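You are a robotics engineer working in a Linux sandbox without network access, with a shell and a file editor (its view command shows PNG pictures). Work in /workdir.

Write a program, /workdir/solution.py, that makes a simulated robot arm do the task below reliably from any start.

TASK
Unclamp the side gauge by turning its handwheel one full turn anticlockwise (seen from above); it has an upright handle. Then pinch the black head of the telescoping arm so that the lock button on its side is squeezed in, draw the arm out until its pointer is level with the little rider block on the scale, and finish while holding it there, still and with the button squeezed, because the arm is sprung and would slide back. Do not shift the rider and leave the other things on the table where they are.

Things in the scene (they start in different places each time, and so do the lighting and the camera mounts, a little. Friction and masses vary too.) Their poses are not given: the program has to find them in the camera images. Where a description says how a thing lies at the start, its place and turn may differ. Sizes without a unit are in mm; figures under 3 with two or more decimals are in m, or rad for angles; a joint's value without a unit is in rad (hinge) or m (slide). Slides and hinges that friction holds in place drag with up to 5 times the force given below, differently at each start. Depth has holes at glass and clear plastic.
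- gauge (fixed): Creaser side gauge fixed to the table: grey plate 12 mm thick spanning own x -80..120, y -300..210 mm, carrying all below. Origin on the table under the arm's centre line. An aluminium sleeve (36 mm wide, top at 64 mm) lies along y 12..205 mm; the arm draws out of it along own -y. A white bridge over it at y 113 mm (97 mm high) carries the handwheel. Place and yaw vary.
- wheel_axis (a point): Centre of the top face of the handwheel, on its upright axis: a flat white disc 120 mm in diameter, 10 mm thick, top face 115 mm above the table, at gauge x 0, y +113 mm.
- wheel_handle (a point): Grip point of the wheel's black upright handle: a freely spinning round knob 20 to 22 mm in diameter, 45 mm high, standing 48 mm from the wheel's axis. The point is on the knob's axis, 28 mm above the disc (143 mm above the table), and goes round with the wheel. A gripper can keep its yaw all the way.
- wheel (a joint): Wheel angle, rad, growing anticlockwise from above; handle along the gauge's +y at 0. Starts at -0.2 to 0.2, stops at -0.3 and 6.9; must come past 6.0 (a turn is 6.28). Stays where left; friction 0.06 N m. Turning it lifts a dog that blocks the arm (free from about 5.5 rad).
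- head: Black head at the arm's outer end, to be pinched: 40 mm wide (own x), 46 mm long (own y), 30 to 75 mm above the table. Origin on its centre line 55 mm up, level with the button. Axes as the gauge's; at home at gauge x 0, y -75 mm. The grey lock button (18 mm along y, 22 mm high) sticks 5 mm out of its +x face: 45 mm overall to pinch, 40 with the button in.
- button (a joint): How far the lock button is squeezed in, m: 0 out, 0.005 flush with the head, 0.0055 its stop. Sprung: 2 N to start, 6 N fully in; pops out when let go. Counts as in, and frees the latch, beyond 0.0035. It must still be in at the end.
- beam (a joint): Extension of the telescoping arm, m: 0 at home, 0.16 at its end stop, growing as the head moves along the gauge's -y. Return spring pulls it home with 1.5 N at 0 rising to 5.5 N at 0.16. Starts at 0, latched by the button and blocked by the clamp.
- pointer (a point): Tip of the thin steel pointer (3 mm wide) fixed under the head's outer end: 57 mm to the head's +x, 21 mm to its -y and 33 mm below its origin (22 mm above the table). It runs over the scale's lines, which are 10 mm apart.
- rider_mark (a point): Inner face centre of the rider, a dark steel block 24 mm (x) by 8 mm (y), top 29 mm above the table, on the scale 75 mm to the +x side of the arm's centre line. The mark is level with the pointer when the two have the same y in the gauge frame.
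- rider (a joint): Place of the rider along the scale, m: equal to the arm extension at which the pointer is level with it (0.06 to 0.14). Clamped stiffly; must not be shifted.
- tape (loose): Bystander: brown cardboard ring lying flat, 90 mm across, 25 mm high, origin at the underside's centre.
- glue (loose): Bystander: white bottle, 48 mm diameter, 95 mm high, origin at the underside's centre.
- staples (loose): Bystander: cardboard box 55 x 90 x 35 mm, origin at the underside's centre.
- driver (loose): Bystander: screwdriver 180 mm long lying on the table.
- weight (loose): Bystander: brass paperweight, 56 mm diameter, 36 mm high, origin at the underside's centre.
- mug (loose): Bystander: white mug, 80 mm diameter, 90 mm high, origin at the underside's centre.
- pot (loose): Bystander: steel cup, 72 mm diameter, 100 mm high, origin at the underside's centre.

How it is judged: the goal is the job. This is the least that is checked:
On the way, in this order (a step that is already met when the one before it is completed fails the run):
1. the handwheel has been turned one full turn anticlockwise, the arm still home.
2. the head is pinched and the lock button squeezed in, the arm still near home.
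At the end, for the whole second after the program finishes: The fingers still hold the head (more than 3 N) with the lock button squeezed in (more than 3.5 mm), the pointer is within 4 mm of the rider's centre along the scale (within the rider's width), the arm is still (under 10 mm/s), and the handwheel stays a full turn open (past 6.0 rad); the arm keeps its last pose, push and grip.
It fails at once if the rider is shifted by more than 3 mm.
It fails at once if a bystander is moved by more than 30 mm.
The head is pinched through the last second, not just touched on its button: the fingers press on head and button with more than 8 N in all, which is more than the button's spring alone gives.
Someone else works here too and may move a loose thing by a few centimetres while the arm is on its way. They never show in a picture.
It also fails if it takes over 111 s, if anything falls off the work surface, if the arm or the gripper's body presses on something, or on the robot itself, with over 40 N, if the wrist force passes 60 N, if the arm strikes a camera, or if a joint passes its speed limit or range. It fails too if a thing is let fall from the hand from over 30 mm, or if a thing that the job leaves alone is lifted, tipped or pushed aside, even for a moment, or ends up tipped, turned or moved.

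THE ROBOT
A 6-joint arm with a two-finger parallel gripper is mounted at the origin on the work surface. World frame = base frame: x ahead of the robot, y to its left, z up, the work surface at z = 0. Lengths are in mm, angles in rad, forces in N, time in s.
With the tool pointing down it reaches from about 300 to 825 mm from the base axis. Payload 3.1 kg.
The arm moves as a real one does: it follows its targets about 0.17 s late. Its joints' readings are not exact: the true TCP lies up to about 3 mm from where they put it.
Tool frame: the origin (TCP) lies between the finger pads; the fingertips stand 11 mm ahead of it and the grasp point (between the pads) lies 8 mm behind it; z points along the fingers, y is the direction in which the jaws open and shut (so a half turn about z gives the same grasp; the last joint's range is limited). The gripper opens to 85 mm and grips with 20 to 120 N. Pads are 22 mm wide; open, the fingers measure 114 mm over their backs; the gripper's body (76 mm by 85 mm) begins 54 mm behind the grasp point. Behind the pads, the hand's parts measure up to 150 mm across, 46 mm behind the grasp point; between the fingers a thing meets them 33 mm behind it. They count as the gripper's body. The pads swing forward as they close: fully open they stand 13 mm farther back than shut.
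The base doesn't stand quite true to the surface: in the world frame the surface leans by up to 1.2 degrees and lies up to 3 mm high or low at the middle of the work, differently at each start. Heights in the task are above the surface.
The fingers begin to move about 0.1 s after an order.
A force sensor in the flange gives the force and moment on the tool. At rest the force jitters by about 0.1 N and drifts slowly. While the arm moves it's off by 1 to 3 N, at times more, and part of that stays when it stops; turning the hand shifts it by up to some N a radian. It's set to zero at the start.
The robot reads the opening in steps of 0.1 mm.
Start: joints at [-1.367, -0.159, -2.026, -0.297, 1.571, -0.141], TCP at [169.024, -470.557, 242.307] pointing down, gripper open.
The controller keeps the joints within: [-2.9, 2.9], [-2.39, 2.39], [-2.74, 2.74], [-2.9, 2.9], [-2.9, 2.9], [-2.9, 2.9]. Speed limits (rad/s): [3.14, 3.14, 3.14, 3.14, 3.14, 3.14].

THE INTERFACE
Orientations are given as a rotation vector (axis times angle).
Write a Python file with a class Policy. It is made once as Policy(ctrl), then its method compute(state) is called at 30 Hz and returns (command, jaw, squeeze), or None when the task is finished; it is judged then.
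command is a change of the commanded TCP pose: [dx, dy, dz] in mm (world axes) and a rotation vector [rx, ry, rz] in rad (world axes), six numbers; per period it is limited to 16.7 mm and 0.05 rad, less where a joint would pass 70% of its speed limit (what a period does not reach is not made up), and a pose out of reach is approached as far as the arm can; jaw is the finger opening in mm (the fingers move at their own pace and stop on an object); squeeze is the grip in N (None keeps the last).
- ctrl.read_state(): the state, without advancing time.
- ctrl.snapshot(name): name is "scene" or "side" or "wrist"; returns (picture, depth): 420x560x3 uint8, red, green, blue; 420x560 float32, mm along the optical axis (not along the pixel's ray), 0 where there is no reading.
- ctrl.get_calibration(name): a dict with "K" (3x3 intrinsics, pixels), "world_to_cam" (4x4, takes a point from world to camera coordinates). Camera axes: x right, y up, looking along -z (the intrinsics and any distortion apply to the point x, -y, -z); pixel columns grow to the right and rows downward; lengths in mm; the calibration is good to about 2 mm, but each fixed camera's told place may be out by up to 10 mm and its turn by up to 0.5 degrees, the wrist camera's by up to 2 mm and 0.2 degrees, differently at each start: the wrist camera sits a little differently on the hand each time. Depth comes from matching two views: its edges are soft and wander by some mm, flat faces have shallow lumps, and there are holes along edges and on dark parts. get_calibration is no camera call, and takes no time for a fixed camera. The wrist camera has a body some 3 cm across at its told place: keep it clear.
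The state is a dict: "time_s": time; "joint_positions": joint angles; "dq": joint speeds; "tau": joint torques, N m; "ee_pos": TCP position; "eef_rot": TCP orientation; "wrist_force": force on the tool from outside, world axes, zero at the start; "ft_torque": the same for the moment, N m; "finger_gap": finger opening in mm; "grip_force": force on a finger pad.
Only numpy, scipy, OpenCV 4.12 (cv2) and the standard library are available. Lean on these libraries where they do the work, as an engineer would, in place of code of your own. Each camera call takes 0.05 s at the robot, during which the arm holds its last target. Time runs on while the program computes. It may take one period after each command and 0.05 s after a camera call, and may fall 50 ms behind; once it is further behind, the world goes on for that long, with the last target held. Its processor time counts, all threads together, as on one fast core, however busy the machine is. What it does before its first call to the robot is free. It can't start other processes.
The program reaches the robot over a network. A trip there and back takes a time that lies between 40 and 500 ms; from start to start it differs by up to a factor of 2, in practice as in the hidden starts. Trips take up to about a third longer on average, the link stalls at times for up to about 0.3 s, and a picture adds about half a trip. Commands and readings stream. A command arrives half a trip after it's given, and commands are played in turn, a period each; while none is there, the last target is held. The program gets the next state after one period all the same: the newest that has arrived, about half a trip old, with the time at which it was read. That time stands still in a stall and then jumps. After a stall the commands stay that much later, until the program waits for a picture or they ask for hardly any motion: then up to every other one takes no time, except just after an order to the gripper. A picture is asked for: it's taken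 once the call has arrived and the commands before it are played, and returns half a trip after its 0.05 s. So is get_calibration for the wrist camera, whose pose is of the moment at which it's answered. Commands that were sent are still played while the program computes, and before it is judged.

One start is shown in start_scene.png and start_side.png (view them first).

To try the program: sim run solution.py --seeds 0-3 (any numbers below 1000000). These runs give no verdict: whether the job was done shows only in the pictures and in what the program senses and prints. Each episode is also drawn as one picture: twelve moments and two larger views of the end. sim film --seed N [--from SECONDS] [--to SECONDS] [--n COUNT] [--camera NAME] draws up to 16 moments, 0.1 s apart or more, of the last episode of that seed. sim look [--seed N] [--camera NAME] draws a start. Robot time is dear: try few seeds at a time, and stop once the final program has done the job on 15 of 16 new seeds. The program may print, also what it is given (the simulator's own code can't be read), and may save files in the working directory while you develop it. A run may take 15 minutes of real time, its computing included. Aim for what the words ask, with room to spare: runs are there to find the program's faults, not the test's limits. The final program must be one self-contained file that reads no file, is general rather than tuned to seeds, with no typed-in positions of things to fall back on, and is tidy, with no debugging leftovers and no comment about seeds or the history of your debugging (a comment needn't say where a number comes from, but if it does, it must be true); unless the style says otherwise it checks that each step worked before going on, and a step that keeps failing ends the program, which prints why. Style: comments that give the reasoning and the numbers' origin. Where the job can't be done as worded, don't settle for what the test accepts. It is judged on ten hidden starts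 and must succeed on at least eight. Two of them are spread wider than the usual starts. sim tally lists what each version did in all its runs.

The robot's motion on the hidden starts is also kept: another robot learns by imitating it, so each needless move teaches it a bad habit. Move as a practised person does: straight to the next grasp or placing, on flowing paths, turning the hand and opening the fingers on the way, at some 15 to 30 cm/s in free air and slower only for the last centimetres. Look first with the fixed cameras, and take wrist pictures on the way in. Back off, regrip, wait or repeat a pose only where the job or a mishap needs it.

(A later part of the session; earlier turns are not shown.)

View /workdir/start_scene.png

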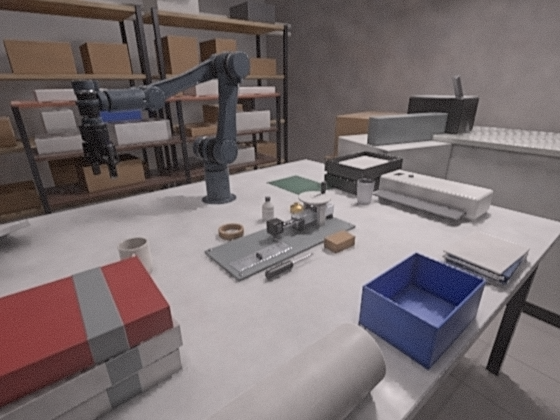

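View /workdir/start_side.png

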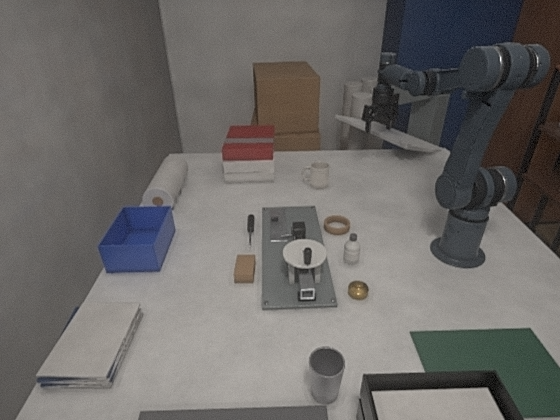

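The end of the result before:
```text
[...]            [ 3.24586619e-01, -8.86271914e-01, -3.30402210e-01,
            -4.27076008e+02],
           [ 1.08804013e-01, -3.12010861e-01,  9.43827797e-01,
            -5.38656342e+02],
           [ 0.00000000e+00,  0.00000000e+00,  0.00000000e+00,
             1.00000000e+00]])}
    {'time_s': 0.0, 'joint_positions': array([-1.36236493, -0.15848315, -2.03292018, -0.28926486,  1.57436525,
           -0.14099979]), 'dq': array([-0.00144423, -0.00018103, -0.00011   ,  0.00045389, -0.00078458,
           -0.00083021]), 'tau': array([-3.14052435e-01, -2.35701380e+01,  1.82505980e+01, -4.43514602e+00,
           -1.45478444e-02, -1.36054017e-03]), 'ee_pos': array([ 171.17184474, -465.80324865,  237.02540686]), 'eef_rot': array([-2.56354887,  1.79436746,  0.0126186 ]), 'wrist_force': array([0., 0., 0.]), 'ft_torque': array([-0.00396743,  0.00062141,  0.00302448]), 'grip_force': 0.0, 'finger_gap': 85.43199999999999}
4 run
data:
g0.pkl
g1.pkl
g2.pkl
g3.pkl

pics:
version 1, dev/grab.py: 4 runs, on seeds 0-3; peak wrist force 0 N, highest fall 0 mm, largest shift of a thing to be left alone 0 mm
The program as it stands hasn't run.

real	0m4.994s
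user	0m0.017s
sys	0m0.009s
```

```bash
cd /workdir; cat > dev/v.py <<'E'
import pickle,numpy as np,cv2
from scipy.spatial.transform import Rotation as Rot
np.set_printoptions(precision=3,suppress=True)
def cloud(dep,cal):
    K=cal['K'];T=np.linalg.inv(cal['world_to_cam'])
    v,u=np.mgrid[:420,:560]
    p=np.stack([(u-K[0,2])/K[0,0]*dep,-(v-K[1,2])/K[1,1]*dep,-dep],-1)
    return p@T[:3,:3].T+T[:3,3]
rows=[]
for k in range(4):
    d=pickle.load(open(f'data/g{k}.pkl','rb'))
    st=d['st'];E=np.eye(4);E[:3,:3]=Rot.from_rotvec(st['eef_rot']).as_matrix();E[:3,3]=st['ee_pos']
    print(np.linalg.inv(E)@np.linalg.inv(d['wrist'][2]['world_to_cam']))
    r=[]
    for n in ['scene','side']:
        im,dep,cal=d[n];P=cloud(dep,cal)
        h=cv2.applyColorMap(np.clip((P[...,2]+20)*1.5,0,255).astype(np.uint8),cv2.COLORMAP_TURBO);h[dep==0]=0
        sl=(slice(160,310),slice(180,380)) if n=='scene' else (slice(180,330),slice(200,400))
        r+=[cv2.resize(x[sl],None,fx=2.4,fy=2.4,interpolation=cv2.INTER_CUBIC) for x in (im[...,::-1],h)]
    rows.append(np.hstack(r))
print(E)
cv2.imwrite('pics/a.png',np.vstack(rows))
cv2.imwrite('pics/w.png',d['wrist'][0][...,::-1])
E
python3 dev/v.py
```

View /workdir/pics/a.png

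View /workdir/pics/w.png

```text
[[  -0.       0.948    0.317   83.013]
 [   1.       0.      -0.001  -10.625]
 [  -0.001    0.317   -0.948 -131.418]
 [   0.       0.       0.       1.   ]]
[[  -0.       0.948    0.317   83.014]
 [   1.       0.      -0.001  -10.616]
 [  -0.001    0.317   -0.948 -131.42 ]
 [   0.       0.       0.       1.   ]]
[[  -0.       0.948    0.317   83.089]
 [   1.       0.      -0.001  -10.608]
 [  -0.001    0.317   -0.948 -131.552]
 [   0.       0.       0.       1.   ]]
[[  -0.       0.948    0.317   83.013]
 [   1.       0.      -0.001  -10.621]
 [  -0.001    0.317   -0.948 -131.425]
 [   0.       0.       0.       1.   ]]
[[   0.342   -0.94     0.001  171.172]
 [  -0.939   -0.342    0.015 -465.803]
 [  -0.014   -0.006   -1.     237.025]
 [   0.       0.       0.       1.   ]]
```

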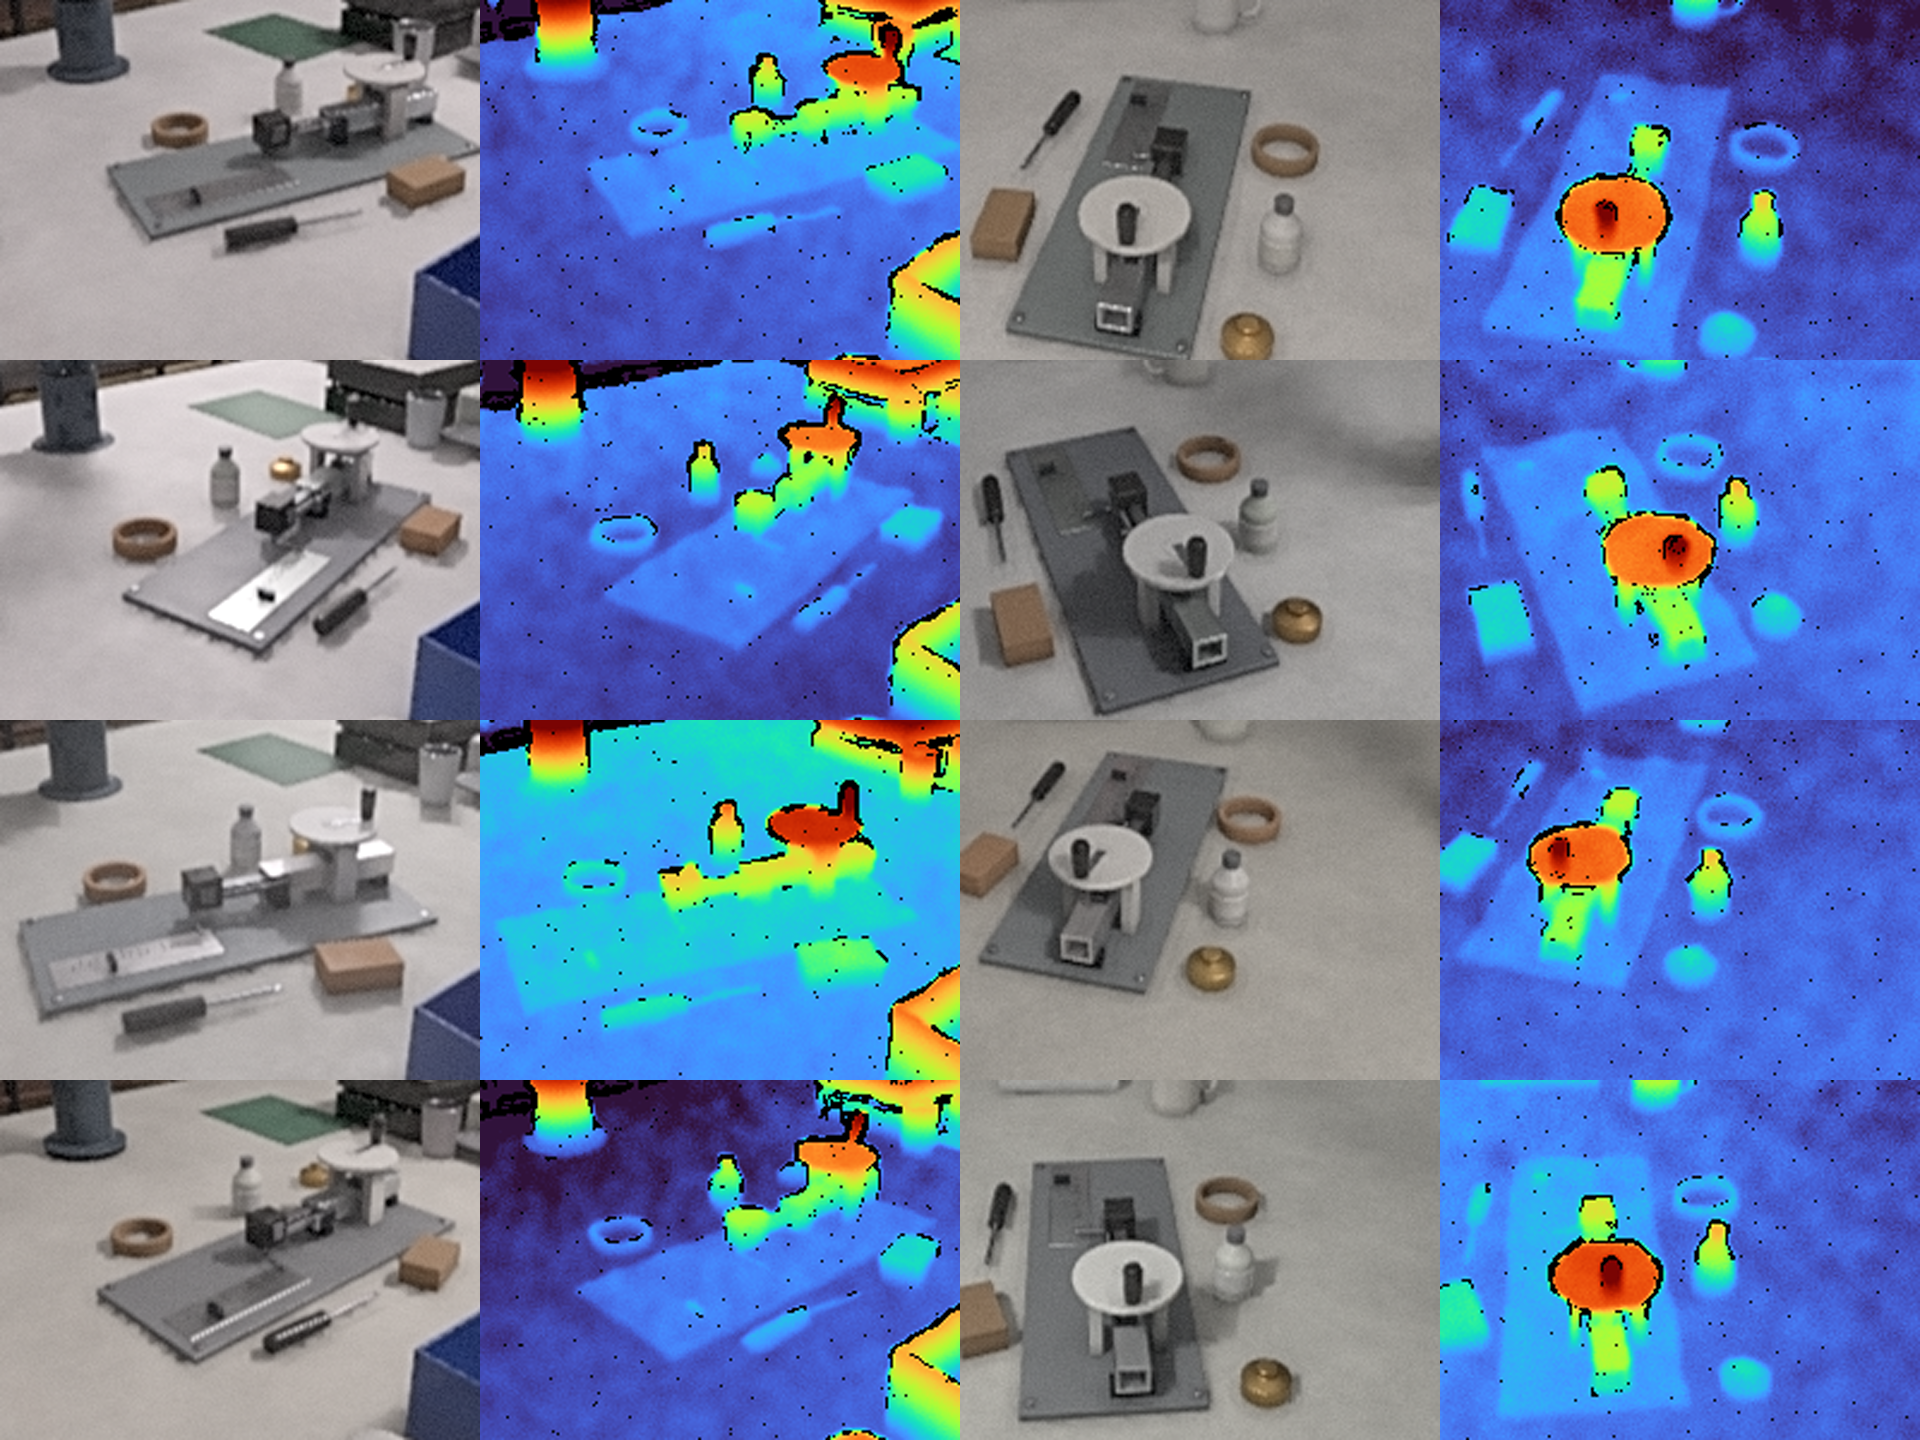

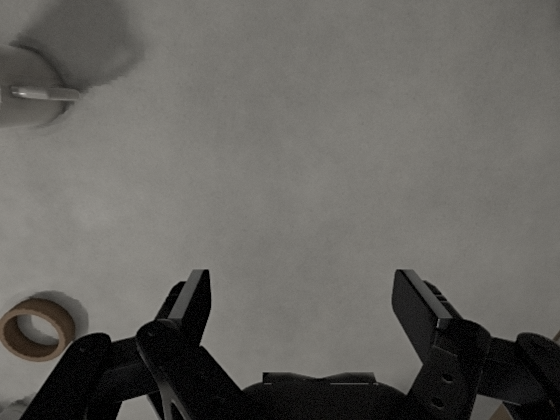

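```bash
cd /workdir; cat > dev/coarse.py <<'E'
import numpy as np, cv2
from scipy.spatial.transform import Rotation as Rot
def cloud(dep,cal,step=1):
    K=cal['K'];T=np.linalg.inv(cal['world_to_cam'])
    v,u=np.mgrid[:420:step,:560:step]; dep=dep[::step,::step]
    ok=dep>0; v,u,dep=v[ok],u[ok],dep[ok]
    p=np.stack([(u-K[0,2])/K[0,0]*dep,-(v-K[1,2])/K[1,1]*dep,-dep],-1)
    return p@T[:3,:3].T+T[:3,3]
def model_h(x,y):
    h=np.zeros_like(x)
    h[(x>-80)&(x<120)&(y>-300)&(y<210)]=12
    h[(abs(x)<18)&(y>12)&(y<205)]=64
    h[(abs(x)<20)&(abs(y+75)<23)]=75
    return h
def coarse(dep,cal):
    P=cloud(dep,cal)
    r=np.hypot(P[:,0],P[:,1])
    P=P[(r>150)&(r<1000)&(P[:,0]>100)&(P[:,2]>-50)&(P[:,2]<220)]
    Q=P[::7]; Q=Q[abs(Q[:,2])<45]
    c=np.array([0,0,np.median(Q[:,2])]);A=np.c_[Q[:,:2],np.ones(len(Q))]
    for tol in (20,10,6,4,4):
        k=abs(A@c-Q[:,2])<tol; c=np.linalg.lstsq(A[k],Q[k,2],rcond=None)[0]
    h=P[:,2]-P[:,:2]@c[:2]-c[2]
    cell=5;o=np.array([100,-1000]);sh=(180,400)
    def grid(m):
        g=np.zeros(sh,np.float32);i=((P[m,:2]-o)/cell).astype(int);g[i[:,0],i[:,1]]=1
        return cv2.morphologyEx(g,cv2.MORPH_CLOSE,np.ones((3,3)))
    g=grid(abs(h-115)<10)
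    a=np.hypot(*np.mgrid[-20:21,-20:21])*cell
    ker=(a<58)/(a<58).sum()-1.5*((a>70)&(a<100))/((a>70)&(a<100)).sum()
    s=cv2.filter2D(g,-1,ker.astype(np.float32),borderType=cv2.BORDER_CONSTANT)
    i=np.unravel_index(s.argmax(),sh);ax=o+(np.array(i)+.5)*cell
    for _ in range(2):
        m=(np.hypot(*(P[:,:2]-ax).T)<75)&(abs(h-115)<8)
        ax=np.array(cv2.minEnclosingCircle(P[m,:2].astype(np.float32))[0])
    d=P[:,:2]-ax;rr=np.hypot(*d.T);ang=np.arctan2(d[:,1],d[:,0])
    hd=(abs(rr-188)<30)&(h>45)&(h<85); pl=(rr<420)&(rr>100)&(h<20); 
    best=[]
    dp=d[pl][::4];hp=h[pl][::4]
    yaws=np.radians(np.arange(-180,180,2.))
    for yaw in yaws:
        R=np.array([[np.cos(yaw),-np.sin(yaw)],[np.sin(yaw),np.cos(yaw)]])
        q=dp@R+[0,113]; ins=(abs(q[:,0]-20)<100)&(abs(q[:,1]+45)<255)
        q=d[hd]@R+[0,188]
        best.append((np.mean(abs(hp[ins]-12)<6) if ins.sum()>20 else 0)+min(1,np.sum((abs(q[:,0])<24)&(abs(q[:,1])<27))/60)*.5)
    yaw=yaws[np.argmax(best)]
    return ax,yaw,s.max(),max(best),c
if __name__=='__main__':
    import pickle,time
    for k in range(4):
        d=pickle.load(open(f'data/g{k}.pkl','rb'))
        for n in ['scene','side']:
            t=time.time();r=coarse(*d[n][1:]);print(k,n,r[0].round(),np.degrees(r[1]),r[2:],time.time()-t)
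E
python3 dev/coarse.py
```

```text
0 scene [575. 195.] -16.0 (np.float32(0.9026166), np.float64(1.4654135338345866), array([0.00201815, 0.02318649, 0.77749779])) 0.0578770637512207
0 side [588. 196.] -12.000000000000002 (np.float32(0.89786226), np.float64(1.4318181818181817), array([ 9.18466506e-03,  1.72550257e-02, -1.15308374e+01])) 0.047982215881347656
1 scene [528. 183.] 14.0 (np.float32(0.7862308), np.float64(1.4831387808041505), array([-1.63724204e-02,  5.22367121e-03,  5.57007167e+00])) 0.034136295318603516
1 side [531. 171.] 14.0 (np.float32(0.8836105), np.float64(1.4120095124851368), array([-2.14884455e-02, -2.97373136e-03,  1.00879427e+01])) 0.045218706130981445
2 scene [616.  62.] -18.0 (np.float32(0.9049919), np.float64(1.4560669456066946), array([-8.03587389e-03,  1.84894738e-02,  2.30676766e+01])) 0.03346419334411621
2 side [611.  56.] -16.0 (np.float32(0.83135396), np.float64(1.4620689655172414), array([-0.00925032,  0.01496435,  2.93994195])) 0.04409360885620117
3 scene [553. 152.] 4.0 (np.float32(0.8859858), np.float64(1.4568862275449102), array([ 2.10688334e-02,  3.98421673e-03, -1.86524907e+01])) 0.03200101852416992
3 side [564. 153.] 2.0 (np.float32(0.8622328), np.float64(1.4472954230235784), array([ 2.11440414e-02, -2.71959126e-03, -7.61525215e+00])) 0.04665040969848633
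```

```bash
cd /workdir; (sed '/^if __name__/,$d' dev/coarse.py; cat <<'E'
import pickle,os
def Rz(a): return Rot.from_rotvec([0,0,a]).as_matrix()
DOWN=np.array([[0,-1,0],[-1,0,0],[0,0,-1.]])
class Policy:
    def __init__(s,c): s.c=c; s.g=s.run(); s.log=[]
    def compute(s,st):
        s.st=st
        r=next(s.g,None)
        s.log.append((st,s.p.copy(),s.R.copy()))
        return r
    def to(s,p,R,jaw=85):
        dr=Rot.from_matrix(R@s.R.T).as_rotvec();dp=p-s.p
        n=int(30*max(np.linalg.norm(dp)/180,.5))
        t=np.arange(n+1)/n;u=10*t**3-15*t**4+6*t**5
        for d in np.diff(u):
            s.p=s.p+dp*d; s.R=Rot.from_rotvec(dr*d).as_matrix()@s.R
            yield np.r_[dp*d,dr*d],jaw,None
        for _ in range(30): yield np.zeros(6),jaw,None
    def run(s):
        s.p=s.st['ee_pos'].copy();s.R=Rot.from_rotvec(s.st['eef_rot']).as_matrix()
        D={}
        for n in ['scene','side']: D[n]=s.c.snapshot(n)+(s.c.get_calibration(n),)
        ax,yaw,_,_,c=coarse(*D['side'][1:])
        G=Rz(yaw);o=np.r_[ax,0]-G@[0,113,0]
        D['w']=[]
        for q,jaw in [((0,161,220),60),((0,-100,200),65),((0,-130,130),40)]:
            yield from s.to(o+G@q,G@DOWN,jaw)
            D['w'].append(s.c.snapshot('wrist')+(s.c.get_calibration('wrist'),s.c.read_state()))
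            print(s.p,s.st['ee_pos'],s.st['joint_positions'],Rot.from_matrix(s.R@Rot.from_rotvec(s.st['eef_rot']).as_matrix().T).as_rotvec())
        D['log']=s.log;D['G']=(G,o)
        k=0
        while os.path.exists(f'/workdir/data/w{k}.pkl'): k+=1
        pickle.dump(D,open(f'/workdir/data/w{k}.pkl','wb'))
E
) > dev/grab2.py; sim run dev/grab2.py --seeds 0-3
cat > dev/v2.py <<'E'
import pickle,numpy as np,cv2,sys
rows=[]
for k in range(4):
    D=pickle.load(open(f'data/w{k}.pkl','rb'))
    rows.append(np.hstack([w[0][...,::-1] for w in D['w']]))
cv2.imwrite('pics/a.png',np.vstack(rows))
E
python3 dev/v2.py
```

View /workdir/pics/a.png

```text
seed 0: ran (13.09 s, 0.07 s of it while the program computed)
  peaks (forces smoothed over 0.04 s; joint_speed as a share of its limit): {'wrist_N': 3.22, 'joint_speed': 0.34}
  printed:
    [624.16076886 102.57950718 220.        ] [623.02565777 100.32316349 224.4584899 ] [ 0.05200152  0.25077256 -1.64614051 -0.31843354  1.55957251  1.9045206 ] [ 0.01161669 -0.00707501  0.00242691]
    [ 552.21941899 -148.30979546  200.        ] [ 550.95530529 -151.00170618  204.47103356] [-0.3854952   0.10145567 -1.88570232 -0.41413954  1.5570678   1.46765151] [ 0.01189665 -0.00720277  0.0030824 ]
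    [ 543.95029832 -177.14764634  130.        ] [ 543.42720407 -177.76472524  134.61851817] [-0.43427213  0.21244537 -1.9827536  -0.6232276   1.55767293  1.41525931] [ 0.01140914 -0.00659059 -0.00052527]
seed 1: ran (13.16 s, 0.07 s of it while the program computed)
  peaks (forces smoothed over 0.04 s; joint_speed as a share of its limit): {'wrist_N': 2.81, 'joint_speed': 0.31}
  printed:
    [519.53551512 217.29685111 220.        ] [523.1634538  214.41145572 225.25732834] [ 0.27009507  0.05893581 -1.87062687 -0.35959382  1.55615091  1.59200501] [ 0.01390433  0.00467364 -0.00453415]
    [582.67712988 -35.95033345 200.        ] [586.2595162  -39.20963128 205.24603221] [-0.18173871  0.14341307 -1.84201434 -0.42175069  1.55773384  1.14067582] [ 0.01414343  0.00461283 -0.00398913]
    [589.93478674 -65.05920524 130.        ] [593.75044723 -67.78608037 135.50375782] [-0.22709831  0.27636376 -1.90453914 -0.61834391  1.55882406  1.09459336] [ 0.01353208  0.00529801 -0.00470917]
seed 2: ran (13.75 s, 0.07 s of it while the program computed)
  peaks (forces smoothed over 0.04 s; joint_speed as a share of its limit): {'wrist_N': 2.35, 'joint_speed': 0.35}
  printed:
    [598.09462932 243.34100793 220.        ] [597.06802319 238.9752485  225.26159629] [ 0.27467277  0.28535097 -1.59824583 -0.30218322  1.56078793  2.05757086] [ 0.01252283 -0.00748793  0.00260907]
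    [543.82967802 -11.95551586 200.        ] [542.82721112 -15.29589318 205.26914685] [-0.15228058  0.01959156 -1.96815593 -0.41142333  1.55695473  1.62858674] [ 0.01284525 -0.00755938  0.00059321]
    [537.5923273  -41.29994388 130.        ] [536.90848662 -42.99312062 135.47270442] [-0.20567463  0.12211203 -2.08553769 -0.63257373  1.55849213  1.57276293] [ 0.0111648  -0.00671231 -0.00182458]
seed 3: ran (14.37 s, 0.07 s of it while the program computed)
  peaks (forces smoothed over 0.04 s; joint_speed as a share of its limit): {'wrist_N': 2.91, 'joint_speed': 0.32}
  printed:
    [562.76623041 200.51359112 220.        ] [560.64616751 195.74418253 225.30482446] [ 0.22196156  0.1444672  -1.77077671 -0.33656542  1.5582886   1.76255229] [ 0.01394757 -0.00490246  0.0046516 ]
    [571.87499905 -60.32741473 200.        ] [569.63752793 -65.05877028 205.16365858] [-0.23078682  0.10646244 -1.87829173 -0.41212365  1.55579447  1.3096317 ] [ 0.01419634 -0.00518498  0.00451494]
    [572.92198395 -90.30913954 130.        ] [571.13039413 -94.86532313 135.72196532] [-0.28095311  0.22915353 -1.95875036 -0.61700969  1.55690206  1.25937847] [ 0.0133311  -0.00391693  0.00444108]
seed 0 drawn, picture: /workdir/pics/film_8_0.png
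seed 1 drawn, picture: /workdir/pics/film_8_1.png
seed 2 drawn, picture: /workdir/pics/film_8_2.png
seed 3 drawn, picture: /workdir/pics/film_8_3.png
4 run
```

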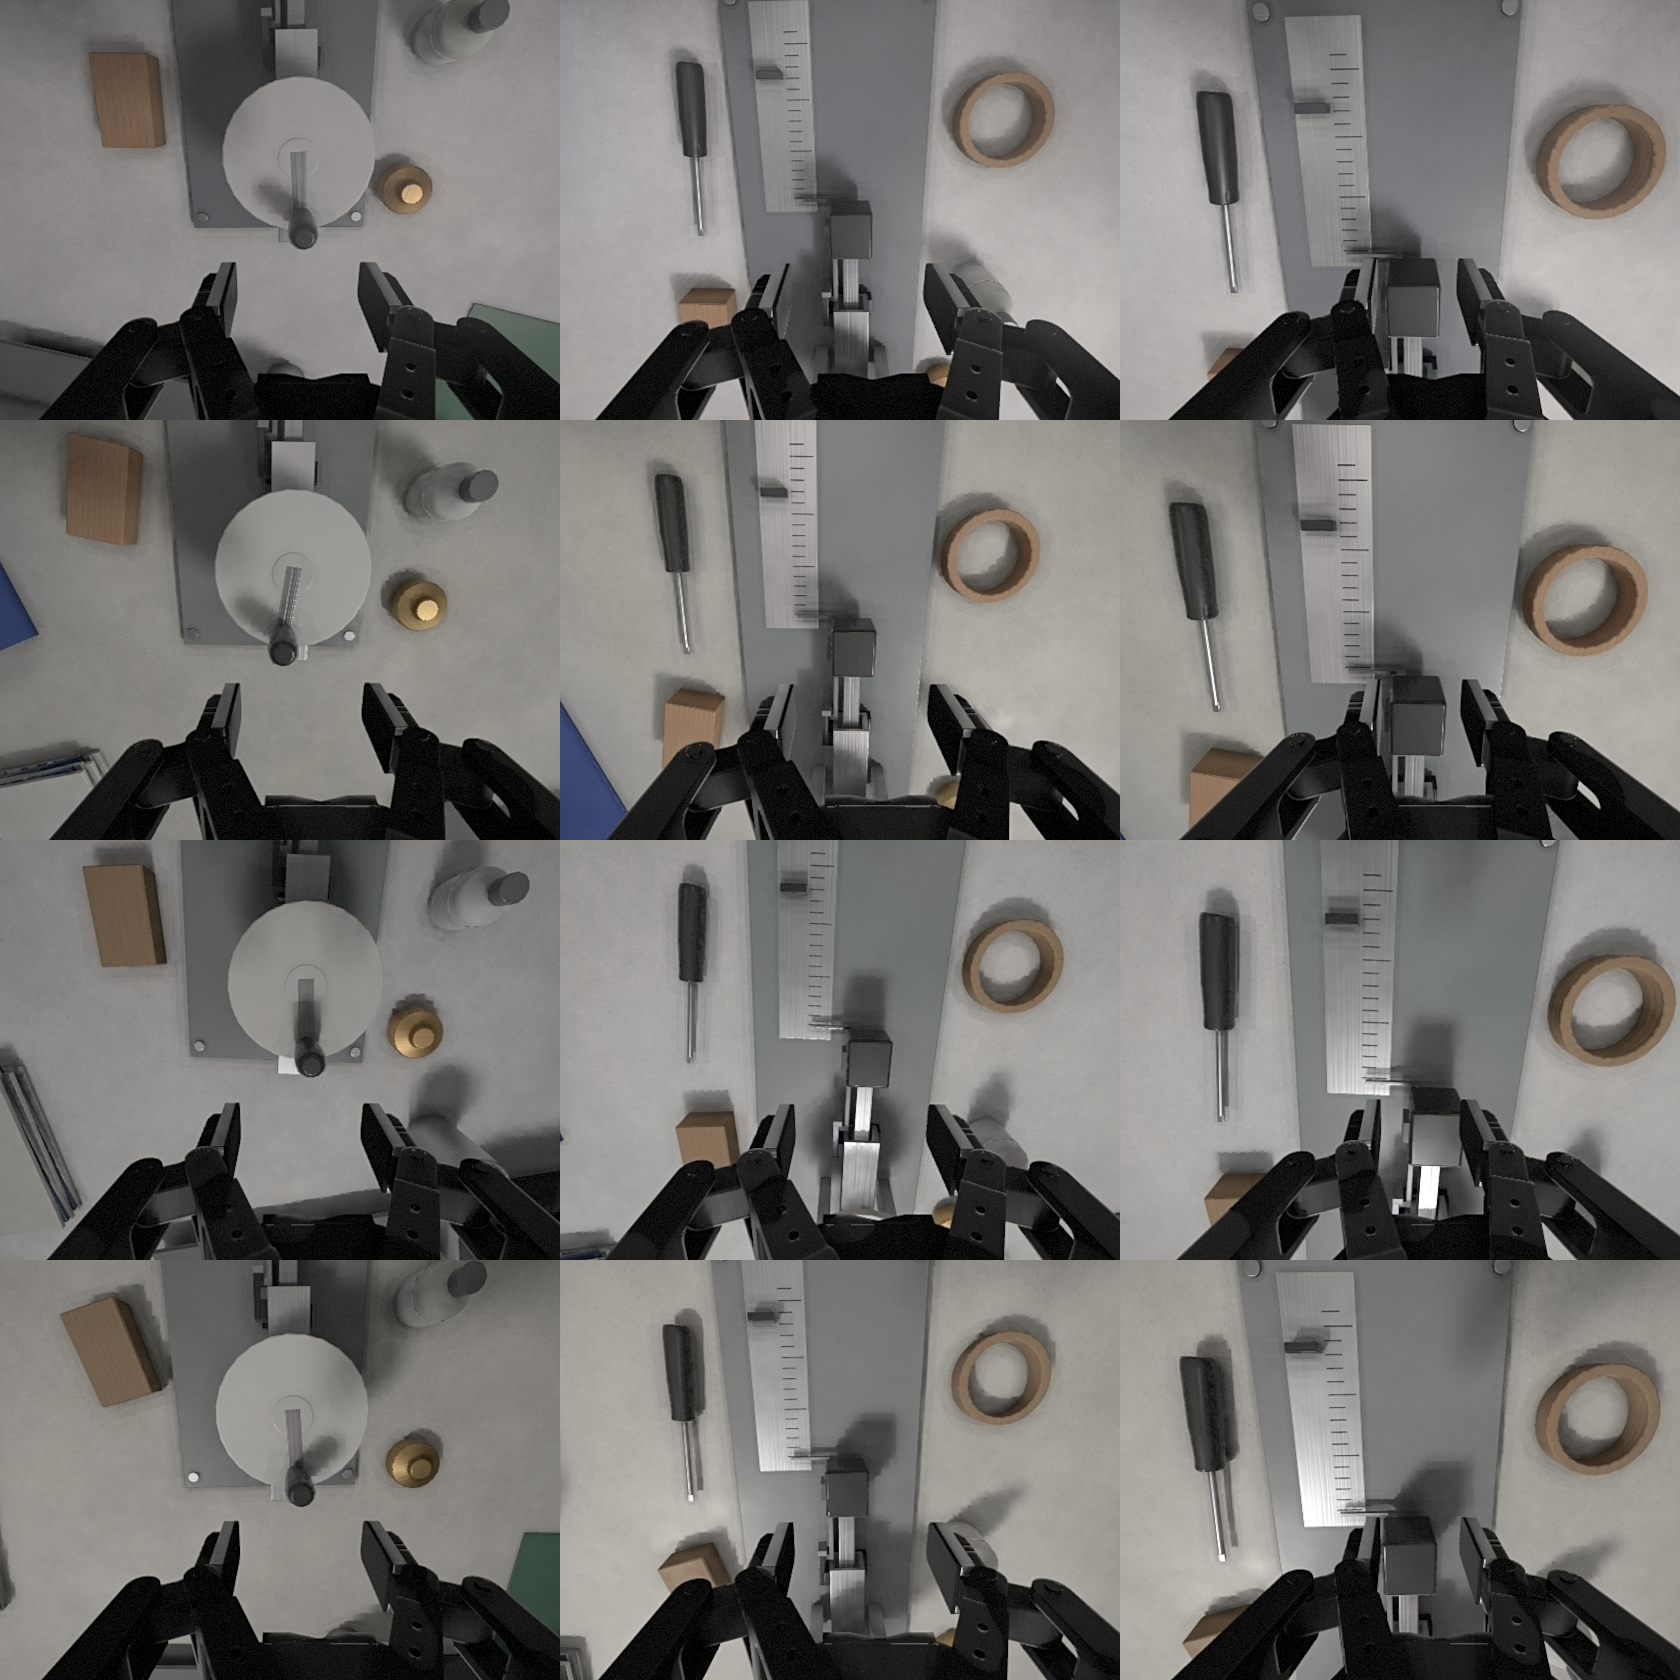

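```bash
cd /workdir; cat > dev/v3.py <<'E'
import pickle,numpy as np,cv2,sys
from scipy.spatial.transform import Rotation as Rot
np.set_printoptions(precision=2,suppress=True,linewidth=200)
D=pickle.load(open('data/w0.pkl','rb'))
L=D['log'];off=np.array([169.024,-470.557,242.307])-L[0][0]['ee_pos']
for i,(st,p,R) in enumerate(L):
    if i%6==0: print(i,round(st['time_s'],2),p+off,st['ee_pos']-p-off,st['wrist_force'],st['tau'][:4],st['finger_gap'])
def cloud(dep,cal):
    K=cal['K'];T=np.linalg.inv(cal['world_to_cam'])
    v,u=np.mgrid[:420,:560]
    p=np.stack([(u-K[0,2])/K[0,0]*dep,-(v-K[1,2])/K[1,1]*dep,-dep],-1)
    return p@T[:3,:3].T+T[:3,3]
rows=[]
for k in range(4):
    D=pickle.load(open(f'data/w{k}.pkl','rb'));r=[]
    for im,dep,cal,st in D['w']:
        P=cloud(dep,cal);m=(dep>0)&(abs(P[...,2])<25);Q=P[m];A=np.c_[Q[:,:2],np.ones(len(Q))]
        c=np.array([0,0,np.percentile(Q[:,2],30)])
        for tol in (8,5,4,3,3):
            kk=abs(A@c-Q[:,2])<tol;c=np.linalg.lstsq(A[kk],Q[kk,2],rcond=None)[0]
        h=P[...,2]-P[...,:2]@c[:2]-c[2]
        print(k,c*[1e3,1e3,1],np.array([500,0,1])@c,np.std(h[m][kk]),[np.median(h[(abs(h-z)<5)&(dep>0)]).round(1) for z in (12,75,115)])
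        v=cv2.applyColorMap((((h+8)%40)*6.3).astype(np.uint8),cv2.COLORMAP_TURBO);v[dep==0]=0;r.append(v)
    rows.append(np.hstack(r))
cv2.imwrite('pics/a.png',np.vstack(rows))
E
python3 dev/v3.py 2>&1 | grep -v -i warn
```

View /workdir/pics/a.png

```text
0 0.0 [ 169.03 -470.55  242.31] [-3.63  2.88 -5.26] [0. 0. 0.] [  0.26 -23.53  18.22  -4.43] 85.43199999999999
6 0.91 [ 169.56 -469.53  242.28] [-4.17  1.85 -5.18] [ 0.1   0.18 -0.27] [  0.26 -23.57  18.22  -4.43] 85.43199999999999
12 1.13 [ 172.19 -464.43  242.15] [-6.81 -3.24 -5.08] [-0.1  -0.04 -0.04] [  0.54 -24.24  17.89  -4.41] 74.34
18 1.32 [ 178.18 -452.85  241.87] [-12.49 -14.7   -3.73] [-0.2  -0.08  0.33] [  4.73 -24.05  19.07  -7.91] 59.943999999999996
24 1.53 [ 188.28 -433.31  241.38] [-17.44 -31.86   1.63] [-0.4   0.2   0.49] [  4.46 -23.18  10.87  -7.  ] 59.943999999999996
30 1.73 [ 202.83 -405.18  240.68] [-25.14 -48.91   2.02] [-0.24  0.2  -0.04] [  4.63 -23.18  11.39  -4.08] 59.943999999999996
36 1.91 [ 221.76 -368.56  239.77] [-35.48 -69.87   2.78] [ 0.3  -0.13  0.87] [  4.67 -22.06  11.33  -1.66] 59.943999999999996
42 2.13 [ 244.72 -324.15  238.66] [-43.24 -84.57   2.83] [-1.35  0.8  -0.06] [  4.75 -19.98  11.39  -1.65] 59.943999999999996
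48 2.33 [ 271.08 -273.16  237.39] [ -51.08 -100.09    3.49] [-0.17 -0.49  0.52] [  4.75 -17.45  11.52  -1.65] 59.943999999999996
54 2.53 [ 300.02 -217.19  236.  ] [ -57.34 -112.7     4.03] [-0.69  0.71  0.39] [  4.76 -14.56  11.7   -1.65] 59.943999999999996
60 2.73 [ 330.56 -158.13  234.53] [ -61.66 -121.69    4.42] [-0.52 -0.34  0.8 ] [  3.99 -11.02  12.09  -1.72] 59.943999999999996
66 2.93 [361.64 -98.02 233.04] [ -65.01 -128.6     4.65] [-1.16 -0.36  1.31] [ 4.69 -9.45 12.04 -1.71] 59.943999999999996
72 3.12 [392.17 -38.95 231.57] [ -66.48 -131.67    4.74] [-0.33 -0.98  1.1 ] [ 4.36 -8.06 12.03 -2.47] 59.943999999999996
78 3.33 [421.11  17.01 230.17] [ -67.39 -125.98    1.3 ] [-0.76  0.23 -0.33] [ 4.09  4.45 28.55 -7.24] 59.943999999999996
84 3.52 [447.47  68.   228.91] [ -64.48 -116.95   -0.24] [-2.2  -0.22 -0.32] [ 4.01  2.58 28.4  -7.32] 59.943999999999996
90 3.73 [470.43 112.41 227.8 ] [-57.73 -99.05  -0.32] [ 0.22  0.3  -0.34] [ 4.42  0.08 28.01 -7.26] 59.943999999999996
96 3.92 [489.36 149.03 226.89] [-52.06 -86.03  -0.45] [-1.35 -0.33 -1.22] [ 3.82 -2.24 27.97 -7.3 ] 59.943999999999996
102 4.12 [503.91 177.16 226.19] [-43.81 -68.39  -0.77] [-0.72 -0.67  0.12] [ 3.78 -4.74 27.71 -7.28] 59.943999999999996
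108 4.33 [514.01 196.7  225.7 ] [-34.78 -49.63  -1.19] [-0.37 -0.31  0.08] [ 3.74 -6.96 27.51 -7.27] 59.943999999999996
114 4.53 [520.   208.28 225.41] [-25.33 -30.27  -1.69] [-0.03  0.17  0.23] [ 3.56 -8.97 27.36 -7.28] 59.943999999999996
120 4.72 [522.63 213.38 225.29] [-14.77 -17.87  -0.43] [-0.18 -0.33  0.54] [ 3.69 -9.89 27.06 -7.23] 59.943999999999996
126 4.93 [523.17 214.41 225.26] [-5.69 -7.48 -0.31] [-0.86 -0.27  0.09] [  3.75 -10.99  27.22  -7.27] 59.943999999999996
132 5.12 [523.17 214.41 225.26] [-1.56 -2.08 -0.25] [-0.29 -0.3   0.63] [  3.76 -11.25  27.26  -7.27] 59.943999999999996
138 5.33 [523.17 214.41 225.26] [-0.23 -0.29 -0.11] [-0.81 -0.27  0.55] [  3.82 -11.2   27.35  -7.28] 59.943999999999996
144 5.53 [523.17 214.41 225.26] [-0.03 -0.07 -0.02] [-0.47 -0.29  0.69] [  3.85 -11.11  27.38  -7.29] 59.943999999999996
150 5.72 [523.17 214.41 225.26] [-0.01 -0.03 -0.  ] [-0.82 -0.29  0.47] [  3.86 -11.1   27.38  -7.29] 59.943999999999996
156 5.92 [523.17 214.41 225.26] [-0.   -0.01 -0.01] [-0.84 -0.3   0.13] [  3.86 -11.09  27.38  -7.3 ] 59.943999999999996
162 6.76 [523.99 211.09 225.  ] [-0.83  3.32  0.26] [-0.9  -0.07  0.53] [  3.85 -11.11  27.4   -7.31] 59.943999999999996
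168 6.96 [530.1  186.62 223.07] [-6.93 27.8   2.19] [-0.9  -0.01  0.42] [  3.67 -11.14  27.37  -7.33] 59.943999999999996
174 7.15 [542.71 136.05 219.07] [-19.09  77.76   6.31] [-1.19  1.49  0.27] [ -6.36 -17.04  21.1   -7.39] 65.01799999999999
180 7.34 [558.85  71.28 213.96] [-28.47 122.82  10.12] [-1.35  0.9   0.2 ] [ -5.66 -30.22  11.34  -7.35] 65.01799999999999
186 7.55 [573.77  11.44 209.23] [-31.91 136.34  10.65] [-1.07 -0.19  0.23] [ -5.48 -27.2   11.37  -7.32] 65.01799999999999
192 7.76 [583.29 -26.74 206.22] [-25.46 109.78  11.69] [-0.29 -1.46  2.35] [-4.29 -9.66 18.79 -7.06] 65.01799999999999
198 7.94 [586.25 -38.6  205.28] [-17.42  64.82   4.03] [ 0.33 -0.21  1.5 ] [ -3.8  -11.59  27.37  -7.34] 65.01799999999999
204 8.15 [586.31 -38.84 205.26] [-6.92 13.71  0.6 ] [-0.18  0.09  0.26] [ -4.14 -12.78  27.33  -7.39] 65.01799999999999
210 8.36 [586.31 -38.84 205.26] [-1.53 -0.67 -0.1 ] [-0.54 -0.54  0.03] [ -3.26 -13.15  26.88  -7.28] 65.01799999999999
216 8.55 [586.31 -38.84 205.26] [-0.38 -0.7  -0.05] [-0.72  0.36  0.47] [ -2.49 -12.77  26.98  -7.3 ] 65.01799999999999
222 8.76 [586.31 -38.84 205.26] [-0.13 -0.49 -0.02] [-0.77  0.22  0.47] [ -1.47 -12.74  27.01  -7.3 ] 65.01799999999999
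228 8.94 [586.31 -38.84 205.26] [-0.06 -0.39 -0.02] [-1.12 -0.03  0.48] [ -0.82 -12.74  27.03  -7.31] 65.01799999999999
234 9.74 [587.19 -42.38 196.73] [-0.91  3.22  8.53] [-0.76  0.07  0.89] [  1.87 -12.74  27.02  -7.3 ] 65.01799999999999
240 9.95 [592.04 -61.84 149.95] [-5.76 22.67 55.3 ] [-1.08  0.15  0.32] [  2.19 -11.49  26.55  -7.64] 65.01799999999999
246 10.15 [593.57 -67.95 135.26] [-2.9  27.55 64.66] [-0.47  0.05  2.06] [ -4.45 -10.08   9.54  -7.12] 40.12
252 10.32 [593.57 -67.95 135.26] [ 0.82 20.28 33.07] [ 0.57 -1.37  1.  ] [ -3.77 -14.02  10.82  -7.47] 40.001999999999995
258 10.54 [593.57 -67.95 135.26] [1.62 2.3  4.12] [-0.62 -0.42 -0.53] [ -4.23 -16.31  10.6   -7.48] 40.001999999999995
264 10.71 [593.57 -67.95 135.26] [1.42 2.21 1.7 ] [-0.21 -0.15  0.45] [ -3.82 -14.64  10.03  -7.31] 40.001999999999995
270 10.94 [593.57 -67.95 135.26] [0.5  0.65 0.63] [-0.2   0.3   0.73] [ -3.94 -14.49   9.96  -7.31] 40.001999999999995
0 [-24.41  -1.38  11.48] -0.721027597363145 0.8561417243181343 [np.float64(12.0), np.float64(73.6), np.float64(114.0)]
0 [-23.89   1.37  11.64] -0.3115488462642624 0.7919941214783716 [np.float64(12.2), np.float64(74.8), np.float64(116.2)]
0 [-24.     1.56  11.73] -0.26587384599480046 0.7285112205702244 [np.float64(12.3), np.float64(74.9), np.float64(115.7)]
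1 [-5.67 10.88  6.71] 3.880128134803629 0.7950047140444457 [np.float64(11.9), np.float64(73.3), np.float64(113.7)]
1 [-4.9  14.16  6.34] 3.889172334500549 0.795256069637714 [np.float64(12.2), np.float64(74.6), np.float64(112.2)]
1 [-4.86 14.31  6.11] 3.684987435154719 0.729968525070656 [np.float64(12.2), np.float64(74.6), np.float64(115.7)]
2 [-6.09 12.52  1.37] -1.6753652102033065 0.8082679205388366 [np.float64(12.0), np.float64(73.8), np.float64(114.3)]
2 [-6.13 15.67  0.63] -2.4404113490858235 0.7904654090289807 [np.float64(12.2), np.float64(75.0), np.float64(112.6)]
2 [-6.07 15.8   0.79] -2.2486490861848387 0.7334518356595673 [np.float64(12.3), np.float64(75.1), np.float64(115.8)]
3 [ 12.88   5.74 -10.09] -3.655361912401859 0.8591386389410635 [np.float64(12.0), np.float64(73.4), np.float64(114.2)]
3 [ 13.63   8.48 -10.24] -3.43118980046118 0.7944775609428215 [np.float64(12.2), np.float64(75.0), np.float64(115.9)]
3 [ 13.45   8.66 -10.08] -3.3523620159698337 0.7348148782525044 [np.float64(12.3), np.float64(75.0), np.float64(115.5)]
```

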